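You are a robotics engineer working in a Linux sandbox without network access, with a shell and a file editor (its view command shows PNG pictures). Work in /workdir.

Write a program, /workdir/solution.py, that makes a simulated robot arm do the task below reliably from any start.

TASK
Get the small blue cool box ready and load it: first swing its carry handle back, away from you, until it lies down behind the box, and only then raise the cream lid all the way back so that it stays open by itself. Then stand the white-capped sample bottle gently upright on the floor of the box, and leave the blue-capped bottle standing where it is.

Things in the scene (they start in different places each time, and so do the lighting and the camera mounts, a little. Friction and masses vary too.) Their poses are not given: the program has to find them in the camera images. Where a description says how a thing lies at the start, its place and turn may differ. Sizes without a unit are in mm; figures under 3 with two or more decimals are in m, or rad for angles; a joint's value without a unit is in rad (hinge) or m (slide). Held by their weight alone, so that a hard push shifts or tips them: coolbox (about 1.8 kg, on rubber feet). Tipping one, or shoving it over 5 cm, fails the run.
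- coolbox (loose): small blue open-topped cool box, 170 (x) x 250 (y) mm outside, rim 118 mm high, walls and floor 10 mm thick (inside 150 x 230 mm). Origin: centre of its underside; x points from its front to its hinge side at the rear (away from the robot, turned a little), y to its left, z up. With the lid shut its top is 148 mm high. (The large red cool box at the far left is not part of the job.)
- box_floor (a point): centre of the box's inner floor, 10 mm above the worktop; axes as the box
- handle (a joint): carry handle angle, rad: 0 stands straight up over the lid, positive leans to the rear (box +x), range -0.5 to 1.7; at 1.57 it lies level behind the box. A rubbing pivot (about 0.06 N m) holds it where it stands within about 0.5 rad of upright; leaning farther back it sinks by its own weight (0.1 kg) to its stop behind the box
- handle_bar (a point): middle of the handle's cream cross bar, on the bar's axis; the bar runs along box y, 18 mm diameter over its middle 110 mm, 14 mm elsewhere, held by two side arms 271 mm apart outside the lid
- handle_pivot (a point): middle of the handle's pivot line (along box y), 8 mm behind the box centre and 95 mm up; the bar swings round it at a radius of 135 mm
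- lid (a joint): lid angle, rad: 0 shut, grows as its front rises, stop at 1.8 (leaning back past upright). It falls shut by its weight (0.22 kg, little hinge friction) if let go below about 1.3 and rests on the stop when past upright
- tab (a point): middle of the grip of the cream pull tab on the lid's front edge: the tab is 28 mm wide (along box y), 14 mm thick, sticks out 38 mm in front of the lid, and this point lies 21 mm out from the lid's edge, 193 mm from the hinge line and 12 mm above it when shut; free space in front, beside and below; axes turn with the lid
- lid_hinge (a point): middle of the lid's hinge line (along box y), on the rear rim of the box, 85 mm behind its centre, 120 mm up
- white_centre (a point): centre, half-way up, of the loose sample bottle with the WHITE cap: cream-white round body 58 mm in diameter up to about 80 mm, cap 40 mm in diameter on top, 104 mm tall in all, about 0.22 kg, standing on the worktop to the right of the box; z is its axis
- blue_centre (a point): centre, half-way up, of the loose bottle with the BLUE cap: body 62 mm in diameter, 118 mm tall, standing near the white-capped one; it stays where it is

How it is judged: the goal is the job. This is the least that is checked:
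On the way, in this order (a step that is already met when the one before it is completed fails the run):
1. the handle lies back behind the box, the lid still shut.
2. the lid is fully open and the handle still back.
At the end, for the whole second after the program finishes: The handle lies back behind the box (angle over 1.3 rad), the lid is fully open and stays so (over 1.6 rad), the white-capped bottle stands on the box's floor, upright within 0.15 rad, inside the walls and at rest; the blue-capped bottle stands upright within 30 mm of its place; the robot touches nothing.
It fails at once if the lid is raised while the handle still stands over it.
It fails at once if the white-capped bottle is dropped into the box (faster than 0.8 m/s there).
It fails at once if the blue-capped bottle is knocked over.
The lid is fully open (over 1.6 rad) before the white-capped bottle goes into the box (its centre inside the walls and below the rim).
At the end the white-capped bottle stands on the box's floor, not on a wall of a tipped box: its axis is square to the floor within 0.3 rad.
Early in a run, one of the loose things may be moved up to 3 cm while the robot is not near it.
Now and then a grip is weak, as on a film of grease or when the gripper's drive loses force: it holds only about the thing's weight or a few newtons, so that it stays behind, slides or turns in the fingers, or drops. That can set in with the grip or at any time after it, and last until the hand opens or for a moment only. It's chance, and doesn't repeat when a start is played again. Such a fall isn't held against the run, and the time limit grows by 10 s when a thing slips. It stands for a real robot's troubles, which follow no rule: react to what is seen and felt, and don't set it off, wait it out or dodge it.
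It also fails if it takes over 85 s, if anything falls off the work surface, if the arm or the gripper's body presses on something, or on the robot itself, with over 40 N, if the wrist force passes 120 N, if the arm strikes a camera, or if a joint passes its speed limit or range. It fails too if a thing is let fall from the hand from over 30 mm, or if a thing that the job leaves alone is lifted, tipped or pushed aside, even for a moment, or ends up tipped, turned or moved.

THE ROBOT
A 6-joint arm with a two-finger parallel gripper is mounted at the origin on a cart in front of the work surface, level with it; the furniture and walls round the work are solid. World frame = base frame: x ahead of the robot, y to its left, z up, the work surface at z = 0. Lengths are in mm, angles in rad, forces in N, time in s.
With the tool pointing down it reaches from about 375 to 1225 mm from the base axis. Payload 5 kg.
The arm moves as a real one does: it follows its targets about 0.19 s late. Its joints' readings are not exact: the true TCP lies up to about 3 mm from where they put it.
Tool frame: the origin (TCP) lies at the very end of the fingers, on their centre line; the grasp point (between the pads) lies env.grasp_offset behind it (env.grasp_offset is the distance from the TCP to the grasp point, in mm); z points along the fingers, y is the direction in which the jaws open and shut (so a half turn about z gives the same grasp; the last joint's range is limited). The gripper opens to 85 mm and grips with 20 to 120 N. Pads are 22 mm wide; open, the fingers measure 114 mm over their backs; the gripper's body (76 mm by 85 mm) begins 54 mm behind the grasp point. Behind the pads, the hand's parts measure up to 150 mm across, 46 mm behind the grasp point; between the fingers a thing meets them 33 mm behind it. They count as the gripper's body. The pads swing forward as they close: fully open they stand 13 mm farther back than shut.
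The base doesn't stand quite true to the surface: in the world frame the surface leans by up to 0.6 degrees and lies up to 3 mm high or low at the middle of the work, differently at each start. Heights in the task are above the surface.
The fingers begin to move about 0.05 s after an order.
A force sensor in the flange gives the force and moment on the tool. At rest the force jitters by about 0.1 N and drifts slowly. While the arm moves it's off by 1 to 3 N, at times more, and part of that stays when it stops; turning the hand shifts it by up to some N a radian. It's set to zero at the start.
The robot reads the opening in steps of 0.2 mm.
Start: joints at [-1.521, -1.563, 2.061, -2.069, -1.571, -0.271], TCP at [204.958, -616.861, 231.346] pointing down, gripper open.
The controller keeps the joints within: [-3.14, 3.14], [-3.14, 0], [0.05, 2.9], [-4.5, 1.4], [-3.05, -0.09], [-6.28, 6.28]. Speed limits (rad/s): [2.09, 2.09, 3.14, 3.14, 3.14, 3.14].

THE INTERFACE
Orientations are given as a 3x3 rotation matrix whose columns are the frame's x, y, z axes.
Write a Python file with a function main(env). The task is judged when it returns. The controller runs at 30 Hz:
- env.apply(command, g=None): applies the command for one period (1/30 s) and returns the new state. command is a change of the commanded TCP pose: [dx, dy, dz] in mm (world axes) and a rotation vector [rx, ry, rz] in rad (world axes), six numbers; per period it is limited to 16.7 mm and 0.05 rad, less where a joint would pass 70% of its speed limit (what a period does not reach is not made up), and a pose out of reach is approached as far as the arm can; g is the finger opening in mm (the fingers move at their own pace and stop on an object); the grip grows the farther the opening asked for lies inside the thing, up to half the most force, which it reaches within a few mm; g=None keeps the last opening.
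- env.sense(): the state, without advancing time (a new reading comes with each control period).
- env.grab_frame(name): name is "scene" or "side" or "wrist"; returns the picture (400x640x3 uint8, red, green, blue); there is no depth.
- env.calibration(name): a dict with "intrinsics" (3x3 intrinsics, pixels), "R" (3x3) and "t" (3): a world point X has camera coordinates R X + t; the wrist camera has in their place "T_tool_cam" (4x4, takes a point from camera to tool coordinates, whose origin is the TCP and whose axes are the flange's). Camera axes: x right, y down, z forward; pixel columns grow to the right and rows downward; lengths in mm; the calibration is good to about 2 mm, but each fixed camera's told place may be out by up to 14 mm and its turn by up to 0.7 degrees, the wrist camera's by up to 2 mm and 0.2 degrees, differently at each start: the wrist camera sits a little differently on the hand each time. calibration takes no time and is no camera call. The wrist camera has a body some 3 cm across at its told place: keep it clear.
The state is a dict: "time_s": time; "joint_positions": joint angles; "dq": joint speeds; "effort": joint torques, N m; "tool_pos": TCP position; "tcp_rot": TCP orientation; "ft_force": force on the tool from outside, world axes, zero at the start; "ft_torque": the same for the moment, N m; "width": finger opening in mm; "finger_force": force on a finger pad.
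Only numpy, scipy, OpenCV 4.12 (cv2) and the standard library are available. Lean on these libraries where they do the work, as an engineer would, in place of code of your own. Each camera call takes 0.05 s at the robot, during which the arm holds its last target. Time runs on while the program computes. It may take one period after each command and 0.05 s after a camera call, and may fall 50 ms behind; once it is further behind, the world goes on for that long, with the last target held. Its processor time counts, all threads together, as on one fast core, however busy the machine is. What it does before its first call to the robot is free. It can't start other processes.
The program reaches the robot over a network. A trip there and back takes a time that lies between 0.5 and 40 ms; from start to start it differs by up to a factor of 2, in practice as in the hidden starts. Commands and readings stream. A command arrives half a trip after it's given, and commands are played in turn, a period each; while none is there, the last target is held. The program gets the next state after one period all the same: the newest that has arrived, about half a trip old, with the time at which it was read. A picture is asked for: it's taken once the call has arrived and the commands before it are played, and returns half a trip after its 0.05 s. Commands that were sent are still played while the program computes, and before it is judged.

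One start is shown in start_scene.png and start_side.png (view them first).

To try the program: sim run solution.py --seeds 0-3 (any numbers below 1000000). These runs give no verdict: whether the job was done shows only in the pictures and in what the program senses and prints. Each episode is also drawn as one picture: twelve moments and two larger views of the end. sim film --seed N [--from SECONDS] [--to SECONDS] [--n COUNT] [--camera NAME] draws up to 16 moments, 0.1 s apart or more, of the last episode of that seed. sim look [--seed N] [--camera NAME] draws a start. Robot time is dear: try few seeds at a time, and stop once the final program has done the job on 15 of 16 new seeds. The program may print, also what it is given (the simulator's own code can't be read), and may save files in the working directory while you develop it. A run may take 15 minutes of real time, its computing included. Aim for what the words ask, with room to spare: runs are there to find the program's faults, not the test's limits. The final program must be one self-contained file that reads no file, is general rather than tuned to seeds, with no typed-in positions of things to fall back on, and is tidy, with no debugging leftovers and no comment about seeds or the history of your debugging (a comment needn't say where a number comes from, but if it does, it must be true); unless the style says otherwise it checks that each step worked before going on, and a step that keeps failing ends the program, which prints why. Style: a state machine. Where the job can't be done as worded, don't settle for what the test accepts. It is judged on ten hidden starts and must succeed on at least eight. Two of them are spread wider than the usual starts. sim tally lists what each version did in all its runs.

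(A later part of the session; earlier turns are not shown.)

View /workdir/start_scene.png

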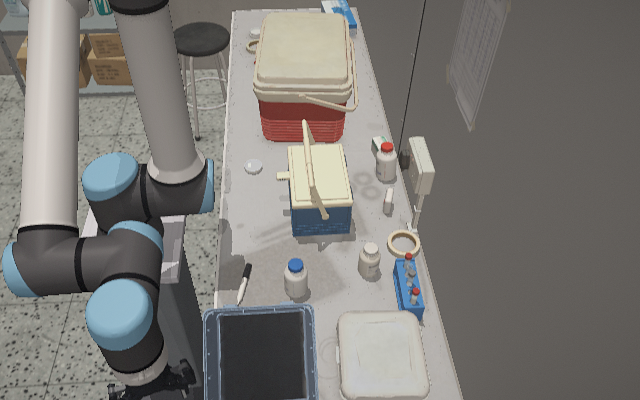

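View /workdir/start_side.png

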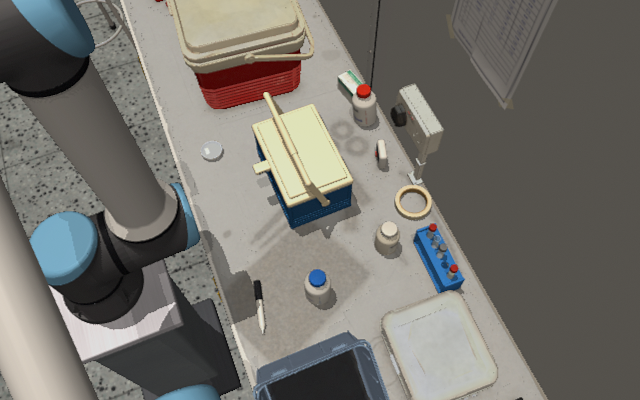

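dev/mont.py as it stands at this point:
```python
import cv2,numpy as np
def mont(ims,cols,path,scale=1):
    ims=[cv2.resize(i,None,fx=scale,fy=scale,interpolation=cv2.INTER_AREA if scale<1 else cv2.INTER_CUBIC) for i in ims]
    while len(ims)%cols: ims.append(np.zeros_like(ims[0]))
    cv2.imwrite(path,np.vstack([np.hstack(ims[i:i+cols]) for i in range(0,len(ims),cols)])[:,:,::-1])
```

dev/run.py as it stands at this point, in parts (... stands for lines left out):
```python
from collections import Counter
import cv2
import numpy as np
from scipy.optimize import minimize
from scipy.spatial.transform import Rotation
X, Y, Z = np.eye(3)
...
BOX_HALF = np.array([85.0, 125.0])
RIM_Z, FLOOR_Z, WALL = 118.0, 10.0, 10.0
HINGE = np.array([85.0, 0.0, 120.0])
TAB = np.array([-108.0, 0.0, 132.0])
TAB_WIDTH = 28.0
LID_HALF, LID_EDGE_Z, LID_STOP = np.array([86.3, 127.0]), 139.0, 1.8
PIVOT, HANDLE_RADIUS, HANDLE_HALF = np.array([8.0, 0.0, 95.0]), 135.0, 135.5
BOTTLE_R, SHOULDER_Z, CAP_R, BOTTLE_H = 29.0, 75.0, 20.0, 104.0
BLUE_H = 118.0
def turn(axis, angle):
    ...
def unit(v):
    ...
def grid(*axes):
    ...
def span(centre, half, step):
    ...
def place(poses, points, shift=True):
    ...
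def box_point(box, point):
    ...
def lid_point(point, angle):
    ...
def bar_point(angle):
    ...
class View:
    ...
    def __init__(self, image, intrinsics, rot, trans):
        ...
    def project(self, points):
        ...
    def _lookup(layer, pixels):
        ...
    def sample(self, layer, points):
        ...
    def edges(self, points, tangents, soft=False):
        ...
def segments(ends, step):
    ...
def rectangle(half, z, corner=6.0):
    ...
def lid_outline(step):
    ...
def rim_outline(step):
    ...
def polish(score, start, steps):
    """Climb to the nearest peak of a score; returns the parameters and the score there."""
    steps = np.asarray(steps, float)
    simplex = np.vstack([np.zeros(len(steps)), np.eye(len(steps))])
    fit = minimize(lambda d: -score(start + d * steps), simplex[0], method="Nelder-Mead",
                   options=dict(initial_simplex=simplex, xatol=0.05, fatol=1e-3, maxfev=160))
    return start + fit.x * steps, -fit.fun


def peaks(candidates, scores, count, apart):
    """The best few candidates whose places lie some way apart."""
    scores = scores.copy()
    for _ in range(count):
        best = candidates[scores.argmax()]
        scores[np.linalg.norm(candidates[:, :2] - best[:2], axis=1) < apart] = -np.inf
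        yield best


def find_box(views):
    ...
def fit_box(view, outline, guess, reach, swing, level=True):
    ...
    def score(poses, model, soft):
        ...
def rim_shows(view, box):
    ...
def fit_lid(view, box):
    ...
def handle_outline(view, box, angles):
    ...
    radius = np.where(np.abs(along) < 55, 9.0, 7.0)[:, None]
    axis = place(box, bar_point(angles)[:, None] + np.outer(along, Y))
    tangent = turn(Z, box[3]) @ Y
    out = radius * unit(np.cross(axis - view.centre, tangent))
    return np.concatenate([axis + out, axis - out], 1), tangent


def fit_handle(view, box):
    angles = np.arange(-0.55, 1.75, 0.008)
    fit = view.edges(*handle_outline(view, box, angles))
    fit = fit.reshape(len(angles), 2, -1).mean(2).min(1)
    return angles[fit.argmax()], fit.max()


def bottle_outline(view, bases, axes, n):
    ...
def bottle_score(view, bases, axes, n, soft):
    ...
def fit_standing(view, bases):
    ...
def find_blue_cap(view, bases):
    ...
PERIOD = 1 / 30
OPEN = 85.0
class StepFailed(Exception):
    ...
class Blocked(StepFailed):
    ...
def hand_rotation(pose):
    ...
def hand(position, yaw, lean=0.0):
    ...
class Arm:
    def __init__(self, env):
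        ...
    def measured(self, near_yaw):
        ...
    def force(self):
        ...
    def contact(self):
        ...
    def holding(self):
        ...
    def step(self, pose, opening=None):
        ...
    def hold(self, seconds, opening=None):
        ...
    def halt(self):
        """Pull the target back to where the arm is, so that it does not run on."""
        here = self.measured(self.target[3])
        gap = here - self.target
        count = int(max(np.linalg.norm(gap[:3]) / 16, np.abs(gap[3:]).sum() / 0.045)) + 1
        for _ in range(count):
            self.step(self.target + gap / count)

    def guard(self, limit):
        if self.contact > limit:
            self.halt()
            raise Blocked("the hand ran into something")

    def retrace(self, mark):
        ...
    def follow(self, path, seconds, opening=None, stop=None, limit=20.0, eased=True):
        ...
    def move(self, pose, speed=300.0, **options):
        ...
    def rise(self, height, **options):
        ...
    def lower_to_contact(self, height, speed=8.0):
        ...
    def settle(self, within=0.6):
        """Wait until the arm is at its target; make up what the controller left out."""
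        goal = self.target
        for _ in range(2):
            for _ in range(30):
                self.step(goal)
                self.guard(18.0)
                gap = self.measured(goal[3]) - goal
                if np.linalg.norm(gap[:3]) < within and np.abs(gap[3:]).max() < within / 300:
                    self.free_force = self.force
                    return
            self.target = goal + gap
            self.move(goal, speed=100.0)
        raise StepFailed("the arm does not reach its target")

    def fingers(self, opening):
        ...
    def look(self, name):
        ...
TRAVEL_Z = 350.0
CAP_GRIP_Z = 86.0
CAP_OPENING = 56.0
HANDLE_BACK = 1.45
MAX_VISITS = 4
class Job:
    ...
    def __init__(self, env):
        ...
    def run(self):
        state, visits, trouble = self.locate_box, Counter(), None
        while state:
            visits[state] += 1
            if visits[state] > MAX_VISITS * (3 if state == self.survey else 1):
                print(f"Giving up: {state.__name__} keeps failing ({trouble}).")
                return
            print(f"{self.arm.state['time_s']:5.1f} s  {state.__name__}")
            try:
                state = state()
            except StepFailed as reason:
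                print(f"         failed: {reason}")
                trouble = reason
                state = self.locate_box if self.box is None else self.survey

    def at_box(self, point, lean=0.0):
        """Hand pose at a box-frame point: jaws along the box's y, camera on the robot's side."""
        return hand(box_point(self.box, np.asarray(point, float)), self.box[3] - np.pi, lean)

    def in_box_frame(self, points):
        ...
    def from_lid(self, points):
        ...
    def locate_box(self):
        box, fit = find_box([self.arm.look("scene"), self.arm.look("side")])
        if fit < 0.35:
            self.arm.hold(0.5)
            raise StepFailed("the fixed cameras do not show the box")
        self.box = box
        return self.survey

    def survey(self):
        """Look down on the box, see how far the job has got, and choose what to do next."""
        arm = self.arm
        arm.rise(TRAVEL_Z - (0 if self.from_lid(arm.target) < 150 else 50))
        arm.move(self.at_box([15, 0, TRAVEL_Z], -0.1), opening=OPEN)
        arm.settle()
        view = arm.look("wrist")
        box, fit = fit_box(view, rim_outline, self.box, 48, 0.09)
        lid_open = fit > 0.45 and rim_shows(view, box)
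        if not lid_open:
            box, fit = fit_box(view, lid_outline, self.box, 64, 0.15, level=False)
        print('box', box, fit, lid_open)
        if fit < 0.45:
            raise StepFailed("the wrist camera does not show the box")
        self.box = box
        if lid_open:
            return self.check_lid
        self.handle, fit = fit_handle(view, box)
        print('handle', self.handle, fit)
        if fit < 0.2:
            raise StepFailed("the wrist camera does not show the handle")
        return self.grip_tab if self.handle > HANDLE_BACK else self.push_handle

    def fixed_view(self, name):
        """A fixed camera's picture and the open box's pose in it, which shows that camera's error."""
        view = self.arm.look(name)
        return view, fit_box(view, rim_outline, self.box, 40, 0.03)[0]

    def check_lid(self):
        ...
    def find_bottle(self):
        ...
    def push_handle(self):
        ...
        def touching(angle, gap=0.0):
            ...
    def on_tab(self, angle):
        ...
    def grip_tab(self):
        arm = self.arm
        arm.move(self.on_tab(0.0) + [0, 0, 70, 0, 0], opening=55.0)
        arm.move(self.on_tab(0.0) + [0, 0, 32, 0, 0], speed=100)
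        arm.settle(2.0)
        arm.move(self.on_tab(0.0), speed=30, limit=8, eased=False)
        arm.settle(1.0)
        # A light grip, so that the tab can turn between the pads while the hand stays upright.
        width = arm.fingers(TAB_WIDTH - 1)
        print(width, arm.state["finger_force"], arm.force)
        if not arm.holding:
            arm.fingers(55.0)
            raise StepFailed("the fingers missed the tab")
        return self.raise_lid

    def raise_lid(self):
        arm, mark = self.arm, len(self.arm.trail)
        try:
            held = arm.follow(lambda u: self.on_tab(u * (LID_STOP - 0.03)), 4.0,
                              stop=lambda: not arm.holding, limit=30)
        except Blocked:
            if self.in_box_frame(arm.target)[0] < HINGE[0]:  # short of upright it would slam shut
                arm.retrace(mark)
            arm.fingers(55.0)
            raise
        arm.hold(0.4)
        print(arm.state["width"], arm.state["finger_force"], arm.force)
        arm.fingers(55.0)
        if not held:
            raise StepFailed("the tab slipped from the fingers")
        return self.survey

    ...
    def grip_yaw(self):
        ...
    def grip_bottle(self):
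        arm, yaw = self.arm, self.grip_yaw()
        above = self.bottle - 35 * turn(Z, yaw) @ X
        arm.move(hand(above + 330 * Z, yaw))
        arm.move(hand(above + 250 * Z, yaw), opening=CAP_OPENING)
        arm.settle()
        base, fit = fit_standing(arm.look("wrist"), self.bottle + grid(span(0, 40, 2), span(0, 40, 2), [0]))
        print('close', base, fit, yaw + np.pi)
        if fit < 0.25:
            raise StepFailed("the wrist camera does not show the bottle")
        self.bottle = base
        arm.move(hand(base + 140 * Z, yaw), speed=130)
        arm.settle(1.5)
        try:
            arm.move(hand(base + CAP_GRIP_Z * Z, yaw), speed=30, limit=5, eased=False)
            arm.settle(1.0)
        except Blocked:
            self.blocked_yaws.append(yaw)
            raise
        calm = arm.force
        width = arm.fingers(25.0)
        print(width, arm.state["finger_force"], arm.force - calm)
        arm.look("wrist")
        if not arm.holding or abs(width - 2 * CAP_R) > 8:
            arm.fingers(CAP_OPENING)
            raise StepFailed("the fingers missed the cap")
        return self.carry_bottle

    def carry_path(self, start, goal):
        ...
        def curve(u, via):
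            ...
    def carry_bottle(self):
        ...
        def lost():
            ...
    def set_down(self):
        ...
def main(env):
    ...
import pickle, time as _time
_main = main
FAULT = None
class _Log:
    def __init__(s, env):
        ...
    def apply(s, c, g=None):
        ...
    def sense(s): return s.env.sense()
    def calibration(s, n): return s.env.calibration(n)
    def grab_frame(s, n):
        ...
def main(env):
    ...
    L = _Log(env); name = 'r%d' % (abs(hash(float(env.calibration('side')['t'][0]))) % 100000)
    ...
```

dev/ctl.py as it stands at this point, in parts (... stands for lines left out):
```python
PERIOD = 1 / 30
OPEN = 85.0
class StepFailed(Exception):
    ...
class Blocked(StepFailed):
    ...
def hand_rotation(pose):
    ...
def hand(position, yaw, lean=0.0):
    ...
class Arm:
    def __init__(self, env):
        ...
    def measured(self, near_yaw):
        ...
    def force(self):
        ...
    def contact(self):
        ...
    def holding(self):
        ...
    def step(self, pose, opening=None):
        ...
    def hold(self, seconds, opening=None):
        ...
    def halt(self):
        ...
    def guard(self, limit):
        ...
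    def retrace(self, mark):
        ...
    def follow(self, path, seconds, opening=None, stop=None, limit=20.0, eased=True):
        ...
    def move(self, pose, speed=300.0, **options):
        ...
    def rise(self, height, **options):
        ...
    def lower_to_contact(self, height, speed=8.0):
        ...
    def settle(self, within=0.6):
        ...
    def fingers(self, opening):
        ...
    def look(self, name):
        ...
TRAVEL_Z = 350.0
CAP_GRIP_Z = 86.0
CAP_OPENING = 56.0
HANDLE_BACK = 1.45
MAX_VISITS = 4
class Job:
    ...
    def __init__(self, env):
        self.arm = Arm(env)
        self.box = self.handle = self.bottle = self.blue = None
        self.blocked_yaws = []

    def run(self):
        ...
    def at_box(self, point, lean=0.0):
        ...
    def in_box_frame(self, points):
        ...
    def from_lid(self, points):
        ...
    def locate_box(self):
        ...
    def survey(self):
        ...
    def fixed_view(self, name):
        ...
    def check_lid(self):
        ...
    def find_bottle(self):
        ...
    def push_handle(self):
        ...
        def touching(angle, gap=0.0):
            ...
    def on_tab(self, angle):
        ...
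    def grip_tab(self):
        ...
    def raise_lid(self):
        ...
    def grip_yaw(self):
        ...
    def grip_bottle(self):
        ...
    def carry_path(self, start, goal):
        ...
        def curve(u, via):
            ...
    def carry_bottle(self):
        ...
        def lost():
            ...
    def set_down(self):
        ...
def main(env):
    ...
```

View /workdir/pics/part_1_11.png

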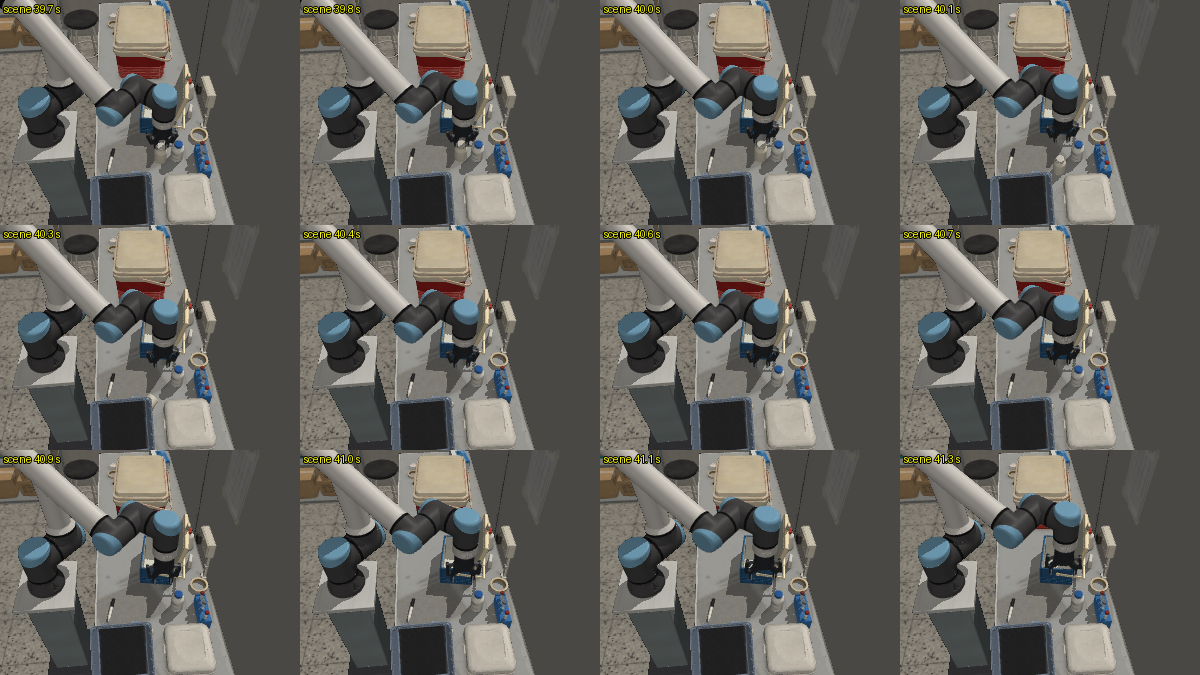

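```bash
cd /workdir; cat > solution.py <<'E'
"""Lay back the cool box's handle, open its lid and stand the white-capped bottle in it.

The fixed cameras give rough places; the wrist camera gives the ones the hand acts on. Things are found
by laying their known outlines on the pictures' edges. After every action the arm looks down on the box
again and picks the next state from what it sees, so a step that did not work is done again.

Lengths are in mm, angles in rad. A box pose is (x, y, z, yaw). A hand pose is (x, y, z, yaw, lean): the
TCP, the heading of the hand's camera side, and how far the hand leans to that side from pointing down.
"""
from collections import Counter

import cv2
import numpy as np
from scipy.optimize import minimize
from scipy.spatial.transform import Rotation

X, Y, Z = np.eye(3)

# Shapes. Points are in the box's frame, with the lid shut.
BOX_HALF, RIM_Z, FLOOR_Z, WALL = np.array([85.0, 125.0]), 118.0, 10.0, 10.0
LID_HALF, LID_SHIFT, LID_EDGE_Z, LID_STOP = np.array([86.3, 127.0]), -1.5, 139.0, 1.8
HINGE = np.array([85.0, 0.0, 120.0])
TAB, TAB_WIDTH = np.array([-108.0, 0.0, 132.0]), 28.0
PIVOT, HANDLE_RADIUS = np.array([8.0, 0.0, 95.0]), 135.0
BOTTLE_R, SHOULDER_Z, CAP_R, BOTTLE_H = 29.0, 75.0, 20.0, 104.0
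BLUE_R, BLUE_H = 31.0, 118.0

# Handling.
PERIOD = 1 / 30
TRAVEL_Z = 350.0  # TCP height that clears the open lid
CAP_GRIP_Z = 86.0  # TCP above the bottle's base with the pads on its cap
FULL_OPENING, TAB_OPENING, CAP_OPENING = 85.0, 55.0, 56.0
HANDLE_BACK, LID_BACK = 1.45, 1.65
MAX_TRIES = 4


class StepFailed(Exception):
    """A step did not have the effect it should."""


class Blocked(StepFailed):
    """The hand met a force it did not expect."""


# ---------------------------------------------------------------- geometry
def turn(axis, angle):
    """Rotation matrix, or a stack of them, about a unit axis."""
    return Rotation.from_rotvec(np.multiply.outer(angle, axis)).as_matrix()


def unit(v):
    return v / (np.linalg.norm(v, axis=-1, keepdims=True) + 1e-9)


def grid(*axes):
    return np.stack(np.meshgrid(*axes, indexing="ij"), -1).reshape(-1, len(axes))


def span(centre, half, step):
    return centre + np.arange(-half, half + step / 2, step)


def place(boxes, points, shift=True):
    """Box-frame points (directions, without shift) in the world, for one box pose or many."""
    turned = points @ np.swapaxes(turn(Z, boxes[..., 3]), -1, -2)
    return turned + boxes[..., None, :3] if shift else turned


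def lid_point(point, angle):
    return HINGE + (point - HINGE) @ np.swapaxes(turn(Y, angle), -1, -2)


def bar_point(angle):
    return PIVOT + turn(Y, angle) @ (HANDLE_RADIUS * Z)


def hand(position, yaw, lean=0.0):
    return np.r_[position, yaw, lean]


def hand_rotation(pose):
    return turn(Z, pose[3]) @ turn(Y, pose[4]) @ np.diag([1.0, -1.0, -1.0])


def at_height(pose, z):
    return np.r_[pose[:2], z, pose[3:]]


# ---------------------------------------------------------------- outlines: points and their tangents
def segments(ends, step):
    points, tangents = [], []
    for a, b in np.asarray(ends, float):
        n = max(2, round(np.linalg.norm(b - a) / step))
        points.append(a + np.outer((np.arange(n) + 0.5) / n, b - a))
        tangents.append(np.tile(unit(b - a), (n, 1)))
    return np.vstack(points), np.vstack(tangents)


def rectangle(half, z, corner=6.0):
    """Front, rear, right and left edge of a level rectangle, without its rounded corners."""
    a, b = half
    return ([[(s * a, corner - b, z), (s * a, b - corner, z)] for s in (-1, 1)]
            + [[(corner - a, s * b, z), (a - corner, s * b, z)] for s in (-1, 1)])


def lid_outline(step):
    tip, side, z = TAB[0] - 17.0, TAB_WIDTH / 2, TAB[2] + 4.0
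    edges = [[(tip + 3, s * side, z), (-LID_HALF[0] - 3, s * side, z)] for s in (-1, 1)]
    tab = segments(edges + [[(tip, 3 - side, z), (tip, side - 3, z)]], step / 3)
    plate = segments(np.array(rectangle(LID_HALF, LID_EDGE_Z)) + LID_SHIFT * X, step)
    return np.vstack([plate[0], tab[0]]), np.vstack([plate[1], tab[1]])


def rim_outline(step):
    return segments(rectangle(BOX_HALF - WALL, RIM_Z) + rectangle(BOX_HALF, RIM_Z - 4), step)


def handle_outline(eye, box, angles):
    """The bar's two silhouette lines, one after the other, for each angle."""
    along = np.linspace(-130, 130, 40)
    radius = np.where(np.abs(along) < 55, 9.0, 7.0)[:, None]
    axis = place(box, bar_point(angles)[:, None] + np.outer(along, Y))
    tangent = turn(Z, box[3]) @ Y
    out = radius * unit(np.cross(axis - eye, tangent))
    return np.concatenate([axis + out, axis - out], 1), tangent


def bottle_outline(eye, bases, n):
    """Cap, shoulder, foot and flanks of a standing bottle, for one base centre or many."""
    bases = bases[..., None, :]
    near = unit((eye - bases) * [1, 1, 0] + 1e-3 * X)
    side = np.cross(Z, near)
    points, tangents = [], []
    for radius, height, arc, count in ((CAP_R - 0.5, BOTTLE_H - 1, np.pi, 2 * n),
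                                       (BOTTLE_R, SHOULDER_Z, 2.2, n), (BOTTLE_R, 2.0, 1.2, n // 2)):
        a = arc * (2 * (np.arange(count)[:, None] + 0.5) / count - 1)
        points.append(bases + height * Z + radius * (np.cos(a) * near + np.sin(a) * side))
        tangents.append(np.cos(a) * side - np.sin(a) * near)
    for sign in (-1, 1):
        points.append(bases + np.outer(np.linspace(8, SHOULDER_Z - 6, n // 2), Z) + sign * BOTTLE_R * side)
        tangents.append(np.broadcast_to(Z, points[-1].shape))
    return np.concatenate(points, -2), np.concatenate(tangents, -2)


# ---------------------------------------------------------------- seeing
class View:
    """A picture with its camera's pose, reduced to maps that hardly depend on the lighting."""

    def __init__(self, image, intrinsics, rot, trans):
        self.matrix = (intrinsics @ np.c_[rot, trans]).astype(np.float32)
        self.eye = -rot.T @ trans
        log = np.log(cv2.GaussianBlur(image.astype(np.float32), (0, 0), 0.7) + 12.0)
        self.tint = log[..., 2] - log[..., 0]  # above 0 where bluer than most of the picture
        self.tint -= np.median(self.tint[::8, ::8])
        warmth = (log[..., 0] + log[..., 1]) / 2 - log[..., 2]
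        jxx = jxy = jyy = 0.0
        for channel in (log.mean(2), 3.0 * warmth):
            gx, gy = (cv2.Sobel(channel, cv2.CV_32F, *order, scale=0.125) for order in ((1, 0), (0, 1)))
            jxx, jxy, jyy = jxx + gx * gx, jxy + gx * gy, jyy + gy * gy
        # Edge direction as a double-angle vector, scaled by the contrast round about.
        level = cv2.GaussianBlur(jxx + jyy, (0, 0), 2.0) + 0.015 ** 2
        self.sharp = np.dstack([jyy - jxx, -2 * jxy]) / np.sqrt(2 * level * (jxx + jyy + level))[..., None]
        self.soft = 1.5 * cv2.GaussianBlur(self.sharp, (0, 0), 1.8)

    def project(self, points):
        h = points.astype(np.float32) @ self.matrix[:, :3].T + self.matrix[:, 3]
        return h[..., :2] / np.maximum(h[..., 2:], 1.0)

    def sample(self, layer, points):
        pixels = self.project(points).reshape(-1, points.shape[-2], 2)
        rows = 30000  # cv2.remap takes no more than 32767
        parts = [cv2.remap(layer, pixels[i:i + rows], None, cv2.INTER_LINEAR)
                 for i in range(0, len(pixels), rows)]
        return np.concatenate(parts).reshape(points.shape[:-1] + layer.shape[2:])

    def edges(self, points, tangents, soft=False):
        """Per point, how clearly an edge runs through it along its tangent (at most about 1)."""
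        u, v = np.moveaxis(self.project(points + tangents) - self.project(points), -1, 0)
        field = self.sample(self.soft if soft else self.sharp, points)
        return (field[..., 0] * (u * u - v * v) + field[..., 1] * 2 * u * v) / (u * u + v * v + 1e-6)


def peaks(candidates, scores, count, apart):
    """The best few candidates whose places lie some way apart."""
    scores = scores.copy()
    for _ in range(count):
        best = candidates[scores.argmax()]
        scores[np.linalg.norm(candidates[:, :2] - best[:2], axis=1) < apart] = -np.inf
        yield best


def polish(score, start, steps):
    """Climb to a score's nearest peak; a parameter whose step is 0 is kept. Returns (parameters, score)."""
    steps = np.asarray(steps, float)
    simplex = np.vstack([np.zeros(len(steps)), np.eye(len(steps))])
    result = minimize(lambda d: -score(start + d * steps), simplex[0], method="Nelder-Mead",
                      options=dict(initial_simplex=simplex, xatol=0.05, fatol=1e-3, maxfev=160))
    return start + result.x * steps, -result.fun


def best_of(fits):
    return max(fits, key=lambda fit: fit[1])


def fit_box(view, outline, guess, reach, swing, find_height=False):
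    """The box pose near a guess that lays an outline on the picture's edges, and how well it does."""
    def score(poses, model, soft):
        fit = view.edges(place(poses, model[0]), place(poses, model[1], False), soft).mean(-1)
        return fit - 0.05 * np.maximum(np.abs(poses[..., 2]) - 8, 0)  # it stands on the work surface

    poses = grid(span(guess[0], reach, 4), span(guess[1], reach, 4), [guess[2]], span(guess[3], swing, 0.03))
    model, z_step, fits = outline(6.0), 2 * find_height, []
    for start in peaks(poses, score(poses, outline(24.0), True), 3, 7):
        start, _ = polish(lambda p: score(p, model, True), start, [2, 2, z_step, 0.015])
        fits.append(polish(lambda p: score(p, model, False), start, [1, 1, z_step, 0.005]))
    return best_of(fits)


def find_box(views):
    """Search the bench in the fixed cameras for a blue right wall with a lid's outline above it."""
    y = -BOX_HALF[1]
    poses = grid(np.arange(300, 800, 15.0), np.arange(-300, 400, 15.0), [0], span(0, 0.6, 0.2))
    wall = place(poses, grid(np.linspace(-70, 70, 4), [y], [20, 55, 90]))
    around = place(poses, np.vstack([grid([-60, 0, 60], [y - 35], [0]), grid([-125, 110], [y], [25, 70]),
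                                     grid([-60, 0, 60], [-100, 0, 100], [LID_EDGE_Z])]))
    score = 0.0
    for view in views:
        blue = np.clip((view.tint - 0.05) / 0.2, 0, 1)
        score = score + view.sample(blue, wall).mean(1) - 1.5 * view.sample(blue, around).mean(1)
    return best_of(fit_box(view, lid_outline, guess, 32, 0.24)
                   for guess in peaks(poses, score, 3, 80) for view in views)


def rim_shows(view, box):
    """True if the blue rim is seen where a shut lid would cover it."""
    rim, _ = segments(rectangle(BOX_HALF - WALL / 2, RIM_Z), 10.0)
    return np.median(view.sample(view.tint, place(box, rim))) > 0.15


def fit_handle(view, box):
    angles = np.arange(-0.55, 1.75, 0.008)
    fit = view.edges(*handle_outline(view.eye, box, angles)).reshape(len(angles), 2, -1).mean(2).min(1)
    return angles[fit.argmax()], fit.max()


def fit_lid(view, box):
    """Angle of the raised lid, from a camera that sees it from the right."""
    angles = np.arange(1.2, 2.0, 0.01)
    points, tangents = segments(rectangle(LID_HALF, 122.0) + rectangle(LID_HALF, 141.0)[2:3], 6.0)
    points, ahead = lid_point(points, angles), lid_point(points + tangents, angles)
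    fit = view.edges(place(box, points), place(box, ahead - points, False)).mean(1)
    return angles[fit.argmax()], fit.max()


def fit_bottle(view, bases):
    """Base centre of the standing white-capped bottle, searched among candidates, and how well it fits."""
    def score(base, n, soft):
        fit = view.edges(*bottle_outline(view.eye, base, n), soft).mean(-1)
        tint = view.sample(view.tint, (base + (BOTTLE_H - 4) * Z)[..., None, :])[..., 0]
        return fit - np.clip(np.abs(tint) - 0.3, 0, 0.5)  # a blue or red cap is marked down

    fits = []
    for start in peaks(bases, score(bases, 8, True), 4, 12):
        start, _ = polish(lambda p: score(p, 20, True), start, [2, 2, 0])
        fits.append(polish(lambda p: score(p, 20, False), start, [1, 1, 0]))
    return best_of(fits)


def fit_blue_bottle(view, bases):
    """Base centre of the blue-capped bottle: a blue disc with no blue round it."""
    a = np.linspace(0, 2 * np.pi, 10, endpoint=False)
    ring = np.c_[np.cos(a), np.sin(a), np.zeros_like(a)]
    blue = np.clip(view.tint / 0.6, 0, 1)
    top = bases[:, None] + BLUE_H * Z
    fit = view.sample(blue, top + 14 * ring).mean(1) - view.sample(blue, top + 32 * ring - 8 * Z).mean(1)
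    return bases[fit.argmax()], fit.max()


# ---------------------------------------------------------------- moving
class Arm:
    """Smooth, force-guarded hand motions on top of the controller's increments."""

    def __init__(self, env):
        self.env = env
        self.state = env.sense()
        self.target = self.measured(0.0)
        self.trail = []
        self.free_force = self.force  # the sensor's reading when the hand last stood free
        self.empty_periods = 0

    def measured(self, near_yaw):
        rot = np.asarray(self.state["tcp_rot"])
        yaw = np.arctan2(rot[0, 1], -rot[1, 1])
        yaw += 2 * np.pi * np.round((near_yaw - yaw) / (2 * np.pi))
        return hand(self.state["tool_pos"], yaw, np.arctan2(-rot[2, 0], -rot[2, 2]))

    @property
    def force(self):
        return np.array(self.state["ft_force"])

    @property
    def contact(self):
        return np.linalg.norm(self.force - self.free_force)

    def empty(self):
        return self.empty_periods >= 4

    def step(self, pose, opening=None):
        spin = Rotation.from_matrix(hand_rotation(pose) @ hand_rotation(self.target).T).as_rotvec()
        self.state = self.env.apply(np.r_[pose[:3] - self.target[:3], spin], opening)
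        self.target = pose
        self.trail.append(pose)
        self.empty_periods = 0 if self.state["finger_force"] > 0.3 else self.empty_periods + 1

    def hold(self, seconds):
        for _ in range(round(seconds / PERIOD)):
            self.step(self.target)

    def halt(self):
        """Pull the target back to where the arm is, so that it does not run on."""
        gap = self.measured(self.target[3]) - self.target
        count = int(max(np.linalg.norm(gap[:3]) / 16, np.abs(gap[3:]).sum() / 0.045)) + 1
        for _ in range(count):
            self.step(self.target + gap / count)

    def guard(self, limit):
        if self.contact > limit:
            self.halt()
            raise Blocked("the hand ran into something")

    def follow(self, path, seconds, opening=None, stop=None, limit=20.0, eased=True):
        """Run along path(0..1); False if stop() cut it short, Blocked if the force rose by limit."""
        count = max(2, round(seconds / PERIOD))
        limit += self.contact
        for u in np.arange(1, count + 1) / count:
            self.step(path(u * u * (3 - 2 * u) if eased else u), opening)
            self.guard(limit)
            if stop and stop():
                self.halt()
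                return False
        return True

    def move(self, pose, speed=300.0, **options):
        start, gap = self.target, pose - self.target
        seconds = max(np.linalg.norm(gap[:3]) / speed, np.abs(gap[3:]).sum() / 0.7, 0.3)
        return self.follow(lambda u: start + u * gap, seconds, **options)

    def rise(self, z, **options):
        if z > self.target[2] + 1:
            self.move(at_height(self.target, z), **options)

    def creep(self, pose):
        """The last stretch of an approach, slow enough to stop on a touch."""
        self.move(pose, speed=30.0, limit=6.0, eased=False)
        self.settle(1.0)

    def retrace(self, mark):
        """Go back the way the hand came, to where its trail had a given length."""
        for pose in self.trail[mark:][::-1]:
            self.step(pose)
        self.hold(0.4)

    def settle(self, within=0.6):
        """Wait for the arm to arrive, and make up what the controller has left out."""
        goal = self.target
        for _ in range(2):
            for _ in range(30):
                self.step(goal)
                self.guard(18.0)
                gap = self.measured(goal[3]) - goal
                if np.linalg.norm(gap[:3]) < within and np.abs(gap[3:]).max() < within / 300:
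                    self.free_force = self.force
                    return
            self.target = goal + gap
            self.move(goal, speed=100.0)
        raise StepFailed("the arm does not reach its target")

    def fingers(self, opening):
        """Order an opening and wait until the fingers have stopped; returns their width."""
        widths = []
        while len(widths) < 45 and (len(widths) < 7 or np.ptp(widths[-4:]) > 0.3):
            self.step(self.target, opening)
            widths.append(self.state["width"])
        return widths[-1]

    def look(self, name):
        image, told = self.env.grab_frame(name), self.env.calibration(name)
        if name != "wrist":
            return View(image, *(np.asarray(told[key]) for key in ("intrinsics", "R", "t")))
        self.state = self.env.sense()
        tool = np.eye(4)
        tool[:3, :3], tool[:3, 3] = self.state["tcp_rot"], self.state["tool_pos"]
        camera = np.linalg.inv(tool @ told["T_tool_cam"])
        return View(image, np.asarray(told["intrinsics"]), camera[:3, :3], camera[:3, 3])


# ---------------------------------------------------------------- the job
class Job:
    """The state machine. Each state is a method that returns the next one, or None when the job is done.

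    locate_box -> survey
    survey -> push_handle -> survey                      while the handle is up
    survey -> grip_tab -> raise_lid -> survey            while the lid is shut
    survey -> check_lid -> find_bottle -> done           once the bottle stands in the box
                           find_bottle -> grip_bottle -> lift_bottle -> load_bottle -> survey
    A state that fails goes back to survey.
    """

    def __init__(self, env):
        self.arm = Arm(env)
        self.tries = Counter()
        self.box = self.handle = self.lid = self.bottle = self.blue = None
        self.blocked_yaws = []
        self.set_down = False

    def run(self):
        state, trouble = self.locate_box, "it has no effect"
        while state:
            self.tries[state] += 1
            if self.tries[state] > MAX_TRIES:
                print(f"Giving up: {state.__name__} keeps failing: {trouble}.")
                return
            print(f"{self.arm.state['time_s']:5.1f} s  {state.__name__}")
            try:
                following = state()
            except StepFailed as reason:
                print(f"         failed: {reason}")
                trouble = reason
                following = self.locate_box if self.box is None else self.survey
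            else:
                if state in (self.survey, self.check_lid, self.find_bottle):
                    self.tries[state] = 0  # looking may go on for as long as it works
            state = following

    # ---- places
    def at_box(self, point, lean=0.0):
        """Hand pose at a box-frame point: jaws along the box's y, camera on the robot's side."""
        return hand(self.box[:3] + turn(Z, self.box[3]) @ point, self.box[3] - np.pi, lean)

    def in_box_frame(self, points):
        return (points[..., :2] - self.box[:2]) @ turn(Z, self.box[3])[:2, :2]

    def from_lid(self, points):
        """Distance, seen from above, to the ground that the open lid stands over."""
        beyond = np.abs(self.in_box_frame(points) - [HINGE[0] + 33, 0]) - [33, LID_HALF[1]]
        return np.linalg.norm(np.maximum(beyond, 0), axis=-1)

    def fixed_view(self, name):
        """A fixed camera's picture and the open box's pose in it, which shows that camera's error."""
        view = self.arm.look(name)
        return view, fit_box(view, rim_outline, self.box, 40, 0.03)[0]

    # ---- states that look
    def locate_box(self):
        box, fit = find_box([self.arm.look("scene"), self.arm.look("side")])
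        if fit < 0.35:
            self.arm.hold(0.5)
            raise StepFailed("the fixed cameras do not show the box")
        self.box = box
        return self.survey

    def survey(self):
        arm = self.arm
        aside = 15.0 * (self.tries[self.survey] - 1)  # after a poor picture, look from another spot
        arm.rise(TRAVEL_Z)
        arm.move(self.at_box([15, -aside, TRAVEL_Z + aside], -0.1), opening=FULL_OPENING)
        arm.settle()
        view = arm.look("wrist")
        box, fit = fit_box(view, rim_outline, self.box, 48, 0.09)
        if fit > 0.45 and rim_shows(view, box):
            self.box = box
            return self.check_lid
        box, fit = fit_box(view, lid_outline, self.box, 64, 0.15, find_height=True)
        if fit < 0.45:
            raise StepFailed("the wrist camera does not show the box")
        self.box, self.lid = box, 0.0
        self.handle, fit = fit_handle(view, box)
        if fit < 0.25:
            raise StepFailed("the wrist camera does not show the handle")
        return self.grip_tab if self.handle > HANDLE_BACK else self.push_handle

    def check_lid(self):
        self.lid, fit = fit_lid(*self.fixed_view("scene"))
        if fit < 0.3:
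            raise StepFailed("the scene camera does not show the lid")
        return self.find_bottle if self.lid > LID_BACK else self.grip_tab

    def find_bottle(self):
        floor = place(self.box, grid(span(0, 48, 3), span(0, 87, 3), [FLOOR_Z]))
        if fit_bottle(self.arm.look("wrist"), floor)[1] > 0.33:
            print("Done: the handle is back, the lid is open and the bottle stands in the box"
                  + ("." if self.set_down else ", though it slipped in and was not set down."))
            return None
        for camera in ("side", "scene"):
            view, seen = self.fixed_view(camera)
            bench = place(seen, grid(span(0, 320, 4), span(-360, 208, 4), [0]))
            (white, white_fit), (blue, blue_fit) = fit_bottle(view, bench), fit_blue_bottle(view, bench)
            if white_fit > 0.42 and blue_fit > 0.5:
                error = seen[:3] - self.box[:3]
                self.bottle, self.blue = white - error, blue - error
                return self.grip_bottle
        raise StepFailed("the two bottles are not both seen standing; one may have fallen over")

    # ---- the handle
    def push_handle(self):
        """Push the bar over with the shut fingers until it sinks; if it has stuck there, press it down."""
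        arm, first = self.arm, self.handle
        stuck = first > 0.95
        last = 1.62 if stuck else 1.05

        def touching(angle, gap=0.0):
            x, _, z = bar_point(angle)
            return self.at_box([x, 0, z + 9 + gap] if stuck else [x - 20 - gap, 0, max(z - 16, 161)])

        start = touching(first, 18)
        arm.move(at_height(start, start[2] + 50), speed=200, opening=0.0)
        arm.fingers(0.0)
        arm.move(start, speed=60, limit=10)
        arm.move(touching(first), speed=60, limit=10)
        arm.follow(lambda u: touching(first + u * (last - first)), 0.6 + last - first, limit=10)
        arm.hold(0.3)
        return self.survey

    # ---- the lid
    def on_tab(self, angle):
        return self.at_box(lid_point(TAB - 3 * X, angle) - 12 * Z)

    def grip_tab(self):
        arm, grip = self.arm, self.on_tab(self.lid)
        arm.move(at_height(grip, grip[2] + 70), opening=TAB_OPENING)
        arm.move(at_height(grip, grip[2] + 32), speed=100)
        arm.settle(2.0)
        arm.creep(grip)
        arm.fingers(TAB_WIDTH - 1)  # a light grip: the tab turns between the pads, the hand stays upright
        if arm.empty():
            arm.fingers(TAB_OPENING)
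            raise StepFailed("the fingers missed the tab")
        return self.raise_lid

    def raise_lid(self):
        arm, mark = self.arm, len(self.arm.trail)
        first, swing = self.lid, LID_STOP - 0.03 - self.lid
        try:
            held = arm.follow(lambda u: self.on_tab(first + u * swing), 0.5 + 2 * swing,
                              stop=arm.empty, limit=30)
            arm.hold(0.4)
        except Blocked:
            if self.in_box_frame(arm.target)[0] < HINGE[0]:  # let go short of upright, it would slam shut
                arm.retrace(mark)
            raise
        finally:
            arm.fingers(TAB_OPENING)
        if not held:
            raise StepFailed("the tab slipped from the fingers")
        return self.survey

    # ---- the bottle
    def grip_yaw(self):
        """Heading for the grip on the cap. Jaws along x keep the fingers out of the things farther along
        the bench; they turn from there as the lid, the other bottle or an earlier knock demands."""
        turns = span(0, 1.5, 0.1)
        yaws = turns - np.pi / 2
        frames = np.swapaxes(turn(Z, yaws), 1, 2)
        knuckles_and_camera = self.bottle + np.array([[0, 72, 0], [0, -72, 0], [92, 0, 0]]) @ frames
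        finger_backs = self.bottle + np.array([[0, 42, 0], [0, -42, 0]]) @ frames
        room = np.minimum(self.from_lid(knuckles_and_camera).min(1) - 15,
                          np.linalg.norm(finger_backs - self.blue, axis=2).min(1) - BLUE_R)
        knocked = sum(30 * (np.abs(np.sin(yaws - yaw)) < 0.55) for yaw in self.blocked_yaws)
        return yaws[(np.minimum(room, 20) - 8 * np.abs(turns) - knocked).argmax()]

    def grip_bottle(self):
        arm, yaw = self.arm, self.grip_yaw()
        lookout = hand(self.bottle - 35 * turn(Z, yaw) @ X, yaw)  # brings the camera nearly overhead
        arm.move(at_height(lookout, TRAVEL_Z))
        arm.move(at_height(lookout, 250), opening=CAP_OPENING)
        arm.settle()
        base, fit = fit_bottle(arm.look("wrist"), self.bottle + grid(span(0, 40, 2), span(0, 40, 2), [0]))
        if fit < 0.25:
            raise StepFailed("the wrist camera does not show the bottle")
        self.bottle = base
        arm.move(hand(base + 140 * Z, yaw), speed=130)
        arm.settle(1.5)
        try:
            arm.creep(hand(base + CAP_GRIP_Z * Z, yaw))
        except Blocked:
            self.blocked_yaws.append(yaw)
            raise
        width = arm.fingers(25.0)
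        if arm.empty() or abs(width - 2 * CAP_R) > 8:
            arm.fingers(CAP_OPENING)
            raise StepFailed("the fingers missed the cap")
        return self.lift_bottle

    def put_down(self, ground):
        """Lower the bottle until the ground takes its weight, and let go; False if that was not felt."""
        arm, grip_z = self.arm, ground + CAP_GRIP_Z
        if arm.target[2] > grip_z + 20:
            arm.move(at_height(arm.target, grip_z + 20), speed=130, stop=arm.empty)
        arm.hold(0.4)
        hanging = arm.force[2]
        touched = not arm.empty() and not arm.move(at_height(arm.target, grip_z - 12), speed=8, eased=False,
                                                   stop=lambda: arm.force[2] - hanging > 3 or arm.empty())
        arm.hold(0.2)
        touched = touched and not arm.empty()
        arm.fingers(CAP_OPENING)
        arm.rise(ground + BOTTLE_H + 40, speed=100)
        return touched

    def lift_bottle(self):
        arm = self.arm
        try:
            firm = arm.move(at_height(arm.target, self.box[2] + RIM_Z + 30 + CAP_GRIP_Z), speed=140,
                            stop=lambda: arm.state["finger_force"] < 25)
        except Blocked:
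            self.put_down(self.bottle[2])
            raise
        if not firm:
            self.put_down(self.bottle[2])
            raise StepFailed("the grip on the bottle went weak")
        return self.load_bottle

    def carry_path(self, start, goal):
        """A level curve that keeps clear of the open lid and does not pass over the other bottle."""
        def curve(u, via):
            return (1 - u) ** 2 * start + 2 * u * (1 - u) * via + u ** 2 * goal

        bulges = grid(span(0, 300, 25), span(0, 150, 25), [0], [0], [0])
        vias = (start + goal) / 2 + bulges
        points = curve(np.linspace(0, 1, 30)[:, None], vias[:, None])[..., :2]
        length = np.linalg.norm(np.diff(points, axis=1), axis=2).sum(1)
        near_lid = np.maximum(65 - self.from_lid(points), 0).sum(1)
        near_blue = np.maximum(85 - np.linalg.norm(points - self.blue[:2], axis=2), 0).mean(1)
        best = (length + 10 * near_lid + 30 * near_blue + 0.1 * np.abs(bulges).sum(1)).argmin()
        return (lambda u: curve(u, vias[best])), length[best]

    def load_bottle(self):
        arm, mark = self.arm, len(self.arm.trail)
        path, length = self.carry_path(arm.target, np.r_[self.at_box([-10, 0, 0])[:2], arm.target[2:]])
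        try:
            arm.follow(path, length / 200, stop=arm.empty)
            self.set_down = self.put_down(self.box[2] + FLOOR_Z)
        except Blocked:
            if not arm.empty():
                arm.retrace(mark)
                self.put_down(self.bottle[2])
            raise
        if not self.set_down:
            raise StepFailed("the bottle slipped before it stood on the box's floor")
        return self.survey


def main(env):
    Job(env).run()
E
cat > dev/trace.py <<'E'

def _trace(name):
    f = globals()[name]
    def g(*a, **k):
        r = f(*a, **k)
        if name != 'fit_box' or a[3] >= 48: print('           ', name, getattr(a[1], '__name__', '') if len(a) > 1 else '', np.round(r[0], 2), round(float(r[1]), 2))
        return r
    globals()[name] = g
for _n in ('find_box', 'fit_box', 'fit_handle', 'fit_lid', 'fit_bottle', 'fit_blue_bottle'): _trace(_n)
E
cat > dev/build.sh <<'E'
cd /workdir/dev; cat ../solution.py harness.py trace.py > run.py
E
sh dev/build.sh; awk 'length>112' solution.py; sim run dev/run.py --seeds 17-20
```

```text
seed 17: ran (40.04 s, 1.52 s of it while the program computed)
  peaks (forces smoothed over 0.04 s; joint_speed as a share of its limit): {'wrist_N': 12.4, 'joint_speed': 0.61}
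  printed:
    r73343
      0.0 s  locate_box
                find_box  [543.12 127.98   0.    -0.06] 0.62
      0.0 s  survey
                fit_box rim_outline [578.08 146.22   0.    -0.05] 0.3
                fit_box lid_outline [566.18 156.21   4.43  -0.04] 0.71
                fit_handle  -0.21 0.72
      4.3 s  push_handle
      8.6 s  survey
                fit_box rim_outline [574.47 145.55   4.43  -0.05] 0.43
                fit_box lid_outline [566.28 156.     3.49  -0.04] 0.78
                fit_handle  1.71 0.71
     10.1 s  grip_tab
     13.3 s  raise_lid
     18.1 s  survey
                fit_box rim_outline [567.36 160.33   3.49  -0.04] 0.72
     19.4 s  check_lid
                fit_lid  1.8 0.49
     19.4 s  find_bottle
                fit_bottle  [514.31  90.96  13.49] 0.15
                fit_bottle  [ 505.04 -271.74    3.49] 0.63
                fit_blue_bottle  [ 390.52 -279.07    3.49] 1.0
     19.7 s  grip_bottle
                fit_bottle  [ 515.81 -262.11    3.49] 0.41
     27.1 s  lift_bottle
     28.2 s  load_bottle
     34.9 s  survey
                fit_box rim_outline [567.43 160.31   3.49  -0.04] 0.69
     38.4 s  check_lid
                fit_lid  1.8 0.49
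     38.4 s  find_bottle
                fit_bottle  [554.42 164.52  13.49] 0.47
    Done: the handle is back, the lid is open and the bottle stands in the box.
seed 18: ran (34.27 s, 1.28 s of it while the program computed)
  peaks (forces smoothed over 0.04 s; joint_speed as a share of its limit): {'wrist_N': 8.89, 'joint_speed': 0.6}
  printed:
    r53733
      0.0 s  locate_box
                find_box  [516.78 124.15   0.    -0.16] 0.66
      0.0 s  survey
                fit_box rim_outline [534.52 116.46   0.    -0.16] 0.29
                fit_box lid_outline [535.39 106.75   3.01  -0.16] 0.62
                fit_handle  0.32 0.54
      4.5 s  push_handle
      8.2 s  survey
                fit_box rim_outline [545.45 114.83   3.01  -0.16] 0.37
                fit_box lid_outline [535.   106.36   3.23  -0.16] 0.77
                fit_handle  1.69 0.72
      9.8 s  grip_tab
     13.0 s  raise_lid
     17.8 s  survey
                fit_box rim_outline [536.47 109.91   3.23  -0.16] 0.73
     19.1 s  check_lid
                fit_lid  1.57 0.53
     19.1 s  grip_tab
             failed: the fingers missed the tab
     22.5 s  survey
                fit_box rim_outline [536.33 109.93   3.23  -0.15] 0.73
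     23.7 s  check_lid
                fit_lid  1.57 0.52
     23.7 s  grip_tab
             failed: the fingers missed the tab
     27.0 s  survey
                fit_box rim_outline [536.22 109.95   3.23  -0.15] 0.73
     28.2 s  check_lid
                fit_lid  1.57 0.53
     28.2 s  grip_tab
             failed: the fingers missed the tab
     31.5 s  survey
                fit_box rim_outline [536.1  109.94   3.23  -0.15] 0.73
     32.7 s  check_lid
                fit_lid  1.57 0.52
    Giving up: grip_tab keeps failing: the fingers missed the tab.
seed 19: ran (40.73 s, 1.52 s of it while the program computed)
  peaks (forces smoothed over 0.04 s; joint_speed as a share of its limit): {'wrist_N': 12.03, 'joint_speed': 0.63}
  printed:
    r48662
      0.0 s  locate_box
                find_box  [546.02 182.27   0.    -0.17] 0.68
      0.0 s  survey
                fit_box rim_outline [514.52 169.89   0.    -0.17] 0.39
                fit_box lid_outline [510.37 181.92   0.26  -0.17] 0.7
                fit_handle  -0.14 0.64
      4.5 s  push_handle
      8.8 s  survey
                fit_box rim_outline [518.95 181.6    0.26  -0.17] 0.41
                fit_box lid_outline [509.82 182.06   0.89  -0.16] 0.77
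                fit_handle  1.71 0.69
     10.3 s  grip_tab
     13.5 s  raise_lid
     18.3 s  survey
                fit_box rim_outline [510.76 183.85   0.89  -0.16] 0.73
     19.6 s  check_lid
                fit_lid  1.78 0.52
     19.6 s  find_bottle
                fit_bottle  [542.87 186.55  10.89] 0.16
                fit_bottle  [ 628.88 -167.64    0.89] 0.68
                fit_blue_bottle  [ 477.33 -179.36    0.89] 1.0
     19.9 s  grip_bottle
                fit_bottle  [ 622.06 -170.34    0.89] 0.43
     27.5 s  lift_bottle
     28.5 s  load_bottle
     35.4 s  survey
                fit_box rim_outline [511.35 183.78   0.89  -0.16] 0.75
     39.1 s  check_lid
                fit_lid  1.78 0.52
     39.1 s  find_bottle
                fit_bottle  [498.97 188.24  10.89] 0.51
    Done: the handle is back, the lid is open and the bottle stands in the box.
seed 20: ran (40.1 s, 1.58 s of it while the program computed)
  peaks (forces smoothed over 0.04 s; joint_speed as a share of its limit): {'wrist_N': 12.67, 'joint_speed': 0.56}
  printed:
    r16388
      0.0 s  locate_box
                find_box  [539.03   5.8    0.     0.01] 0.66
      0.0 s  survey
                fit_box rim_outline [543.8   33.92   0.     0.02] 0.35
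                fit_box lid_outline [534.96  21.36   1.59   0.02] 0.76
                fit_handle  -0.08 0.47
      4.3 s  push_handle
      8.4 s  survey
                fit_box rim_outline [543.22  31.98   1.59   0.02] 0.44
                fit_box lid_outline [534.72  21.21   1.46   0.02] 0.78
                fit_handle  1.7 0.73
      9.9 s  grip_tab
     13.2 s  raise_lid
     18.0 s  survey
                fit_box rim_outline [533.95  21.52   1.46   0.03] 0.75
     19.3 s  check_lid
                fit_lid  1.76 0.63
     19.3 s  find_bottle
                fit_bottle  [565.01  34.34  11.46] 0.15
                fit_bottle  [ 612.64 -289.      1.46] 0.62
                fit_blue_bottle  [ 465.45 -282.65    1.46] 1.0
     19.6 s  grip_bottle
                fit_bottle  [ 606.5  -280.55    1.46] 0.51
     27.0 s  lift_bottle
     28.1 s  load_bottle
     35.0 s  survey
                fit_box rim_outline [534.53  21.62   1.46   0.03] 0.77
     38.4 s  check_lid
                fit_lid  1.76 0.63
     38.4 s  find_bottle
                fit_bottle  [522.73  23.23  11.46] 0.48
    Done: the handle is back, the lid is open and the bottle stands in the box.
seed 17 drawn, picture: /workdir/pics/film_30_17.png
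seed 18 drawn, picture: /workdir/pics/film_30_18.png
seed 19 drawn, picture: /workdir/pics/film_30_19.png
seed 20 drawn, picture: /workdir/pics/film_30_20.png
4 run
```

```bash
cd /workdir/dev; cat > u.py <<'E'
import sys,pickle,glob;sys.path.insert(0,'/workdir');sys.dont_write_bytecode=True
from solution import *
from mont import *
np.set_printoptions(precision=2,suppress=True,linewidth=200)
def load(n): return pickle.load(open(n if '/' in n else 'd/%s.pkl'%n,'rb'))
def mk(d,i):
    n,im,s=d['shots'][i][:3];c=d['cal'][n]
    if n!='wrist': v=View(im,c['intrinsics'],c['R'],c['t'])
    else:
        T=np.eye(4);T[:3,:3]=s['tcp_rot'];T[:3,3]=s['tool_pos'];T=np.linalg.inv(T@c['T_tool_cam']);v=View(im,c['intrinsics'],T[:3,:3],T[:3,3])
    v.image=im;return v
def draw(im,v,P,c=(255,0,0),k=1):
    for p in v.project(P.reshape(-1,3)): cv2.circle(im,tuple(np.round(((p+.5)*k-.5)*8).astype(int)),8,c,-1,cv2.LINE_AA,3)
E
cat > t10.py <<'E'
from u import *
d=load('r53733');b=np.array([536.47,109.91,3.23,-.16]);v=mk(d,5);f,s=fit_box(v,rim_outline,b,40,.03);print(f,s,d['shots'][5][0])
ims=[]
for a in(1.57,1.8):
    im=cv2.resize(v.image,None,fx=4,fy=4,interpolation=cv2.INTER_CUBIC);P=segments(rectangle(LID_HALF,122.)+rectangle(LID_HALF,141.)[2:3],6)[0]
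    draw(im,v,place(f,lid_point(P,a)),k=4);draw(im,v,place(f,rim_outline(8)[0]),(0,255,0),4);ims.append(im[300:1000,1000:1600])
mont(ims,2,'m.png')
E
python3 t10.py
```

View /workdir/dev/m.png

```text
[550.14 102.94   3.23  -0.17] 0.6802642941474915 scene
```

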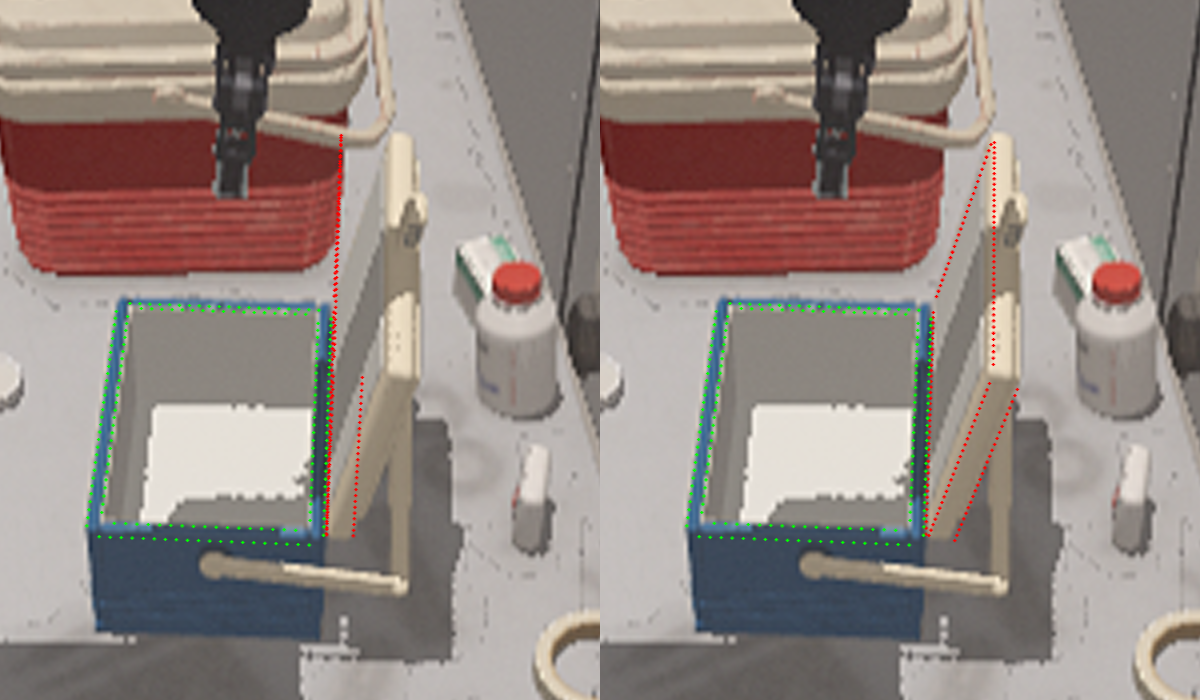

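```bash
cd /workdir; python3 - <<'E'
c=open('solution.py').read()
def rep(a,b):
    global c
    assert c.count(a)==1,(a,c.count(a)); c=c.replace(a,b)
a=c.index("def fit_lid(");b=c.index("def fit_bottle(")
c=c[:a]+'''def fit_lid(sightings):
    """Angle of the raised lid from the edges of its front and right faces, given (view, box) pairs."""
    angles, fit = np.arange(1.2, 2.0, 0.01), 0.0
    edges = [rectangle(LID_HALF, z)[i] for z in (HINGE[2] + 1, LID_EDGE_Z + 3) for i in (0, 2)]
    points, tangents = segments(edges, 6.0)
    points, ahead = lid_point(points, angles), lid_point(points + tangents, angles)
    for view, box in sightings:
        fit = fit + view.edges(place(box, points), place(box, ahead - points, False)).mean(1) / len(sightings)
    return angles[fit.argmax()], fit.max()


'''+c[b:]
rep('''            self.box = box
            return self.check_lid
''','''            self.box = box
            return self.find_bottle if self.lid > LID_BACK else self.check_lid
''')
rep('''        self.lid, fit = fit_lid(*self.fixed_view("scene"))
        if fit < 0.3:
            raise StepFailed("the scene camera does not show the lid")
''','''        """The box is open, but the hand did not take the lid all the way: see where it stands."""
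        angle, fit = fit_lid([self.fixed_view("scene"), self.fixed_view("side")])
        if fit < 0.25:
            raise StepFailed("the fixed cameras do not show the lid")
        self.lid = angle
''')
rep('''            raise StepFailed("the tab slipped from the fingers")
''','''            raise StepFailed("the tab slipped from the fingers")
        self.lid = LID_STOP
''')
rep('''        self.box = self.handle = self.lid = self.bottle = self.blue = None
''','''        self.box = self.handle = self.bottle = self.blue = None
        self.lid = 0.0
''')
rep('''    survey -> check_lid -> find_bottle -> done           once the bottle stands in the box
                           find_bottle -> grip_bottle -> lift_bottle -> load_bottle -> survey
''','''    survey -> check_lid -> grip_tab or find_bottle       if the lid got away on the way up
    survey -> find_bottle -> grip_bottle -> lift_bottle -> load_bottle -> survey
    survey -> find_bottle -> done                        once the bottle stands in the box
''')
open('solution.py','w').write(c)
E
cd dev; cat > t11.py <<'E'
from u import *
for f in sorted(glob.glob('d/r*.pkl')):
    d=load(f);S=d['shots'];sc=[i for i,s in enumerate(S) if s[0]=='scene' and i>1];sd=[i for i,s in enumerate(S) if s[0]=='side' and i>1]
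    if not sc: continue
    b=find_box([mk(d,0),mk(d,1)])[0];b=fit_box(mk(d,3),lid_outline,b,64,.15,True)[0]
    P=[(mk(d,i),fit_box(mk(d,i),rim_outline,b,40,.03)[0]) for i in sc[:1]+sd[:1]]
    print(f,np.array(fit_lid(P)),[np.array(fit_lid([p])) for p in P])
E
python3 t11.py
```

```text
d/r12850.pkl [1.79 0.53] [array([1.79, 0.53]), array([1.8 , 0.53])]
d/r16388.pkl [1.76 0.49] [array([1.76, 0.58]), array([1.75, 0.45])]
d/r226353349.pkl [1.78 0.42] [array([1.78, 0.44]), array([1.78, 0.4 ])]
d/r23828.pkl [1.79 0.46] [array([1.79, 0.48]), array([1.79, 0.44])]
d/r25046.pkl [1.78 0.47] [array([1.78, 0.52]), array([1.78, 0.42])]
d/r37498.pkl [1.79 0.45] [array([1.81, 0.48]), array([1.79, 0.45])]
d/r3955.pkl [1.79 0.46] [array([1.8 , 0.49]), array([1.78, 0.44])]
d/r48662.pkl [1.78 0.41] [array([1.8 , 0.46]), array([1.77, 0.47])]
d/r48851.pkl [1.79 0.41] [array([1.8 , 0.39]), array([1.79, 0.44])]
d/r53733.pkl [1.78 0.46] [array([1.78, 0.46])]
d/r55556.pkl [1.8 0.5] [array([1.79, 0.51]), array([1.8 , 0.51])]
d/r73343.pkl [1.79 0.47] [array([1.8 , 0.55]), array([1.78, 0.43])]
d/r88406.pkl [1.79 0.45] [array([1.8 , 0.51]), array([1.78, 0.42])]
d/r89958.pkl [1.76 0.43] [array([1.77, 0.51]), array([1.75, 0.42])]
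d/r93082.pkl [1.79 0.47] [array([1.8 , 0.54]), array([1.78, 0.43])]
d/r98910.pkl [1.75 0.46] [array([1.75, 0.47]), array([1.75, 0.44])]
```

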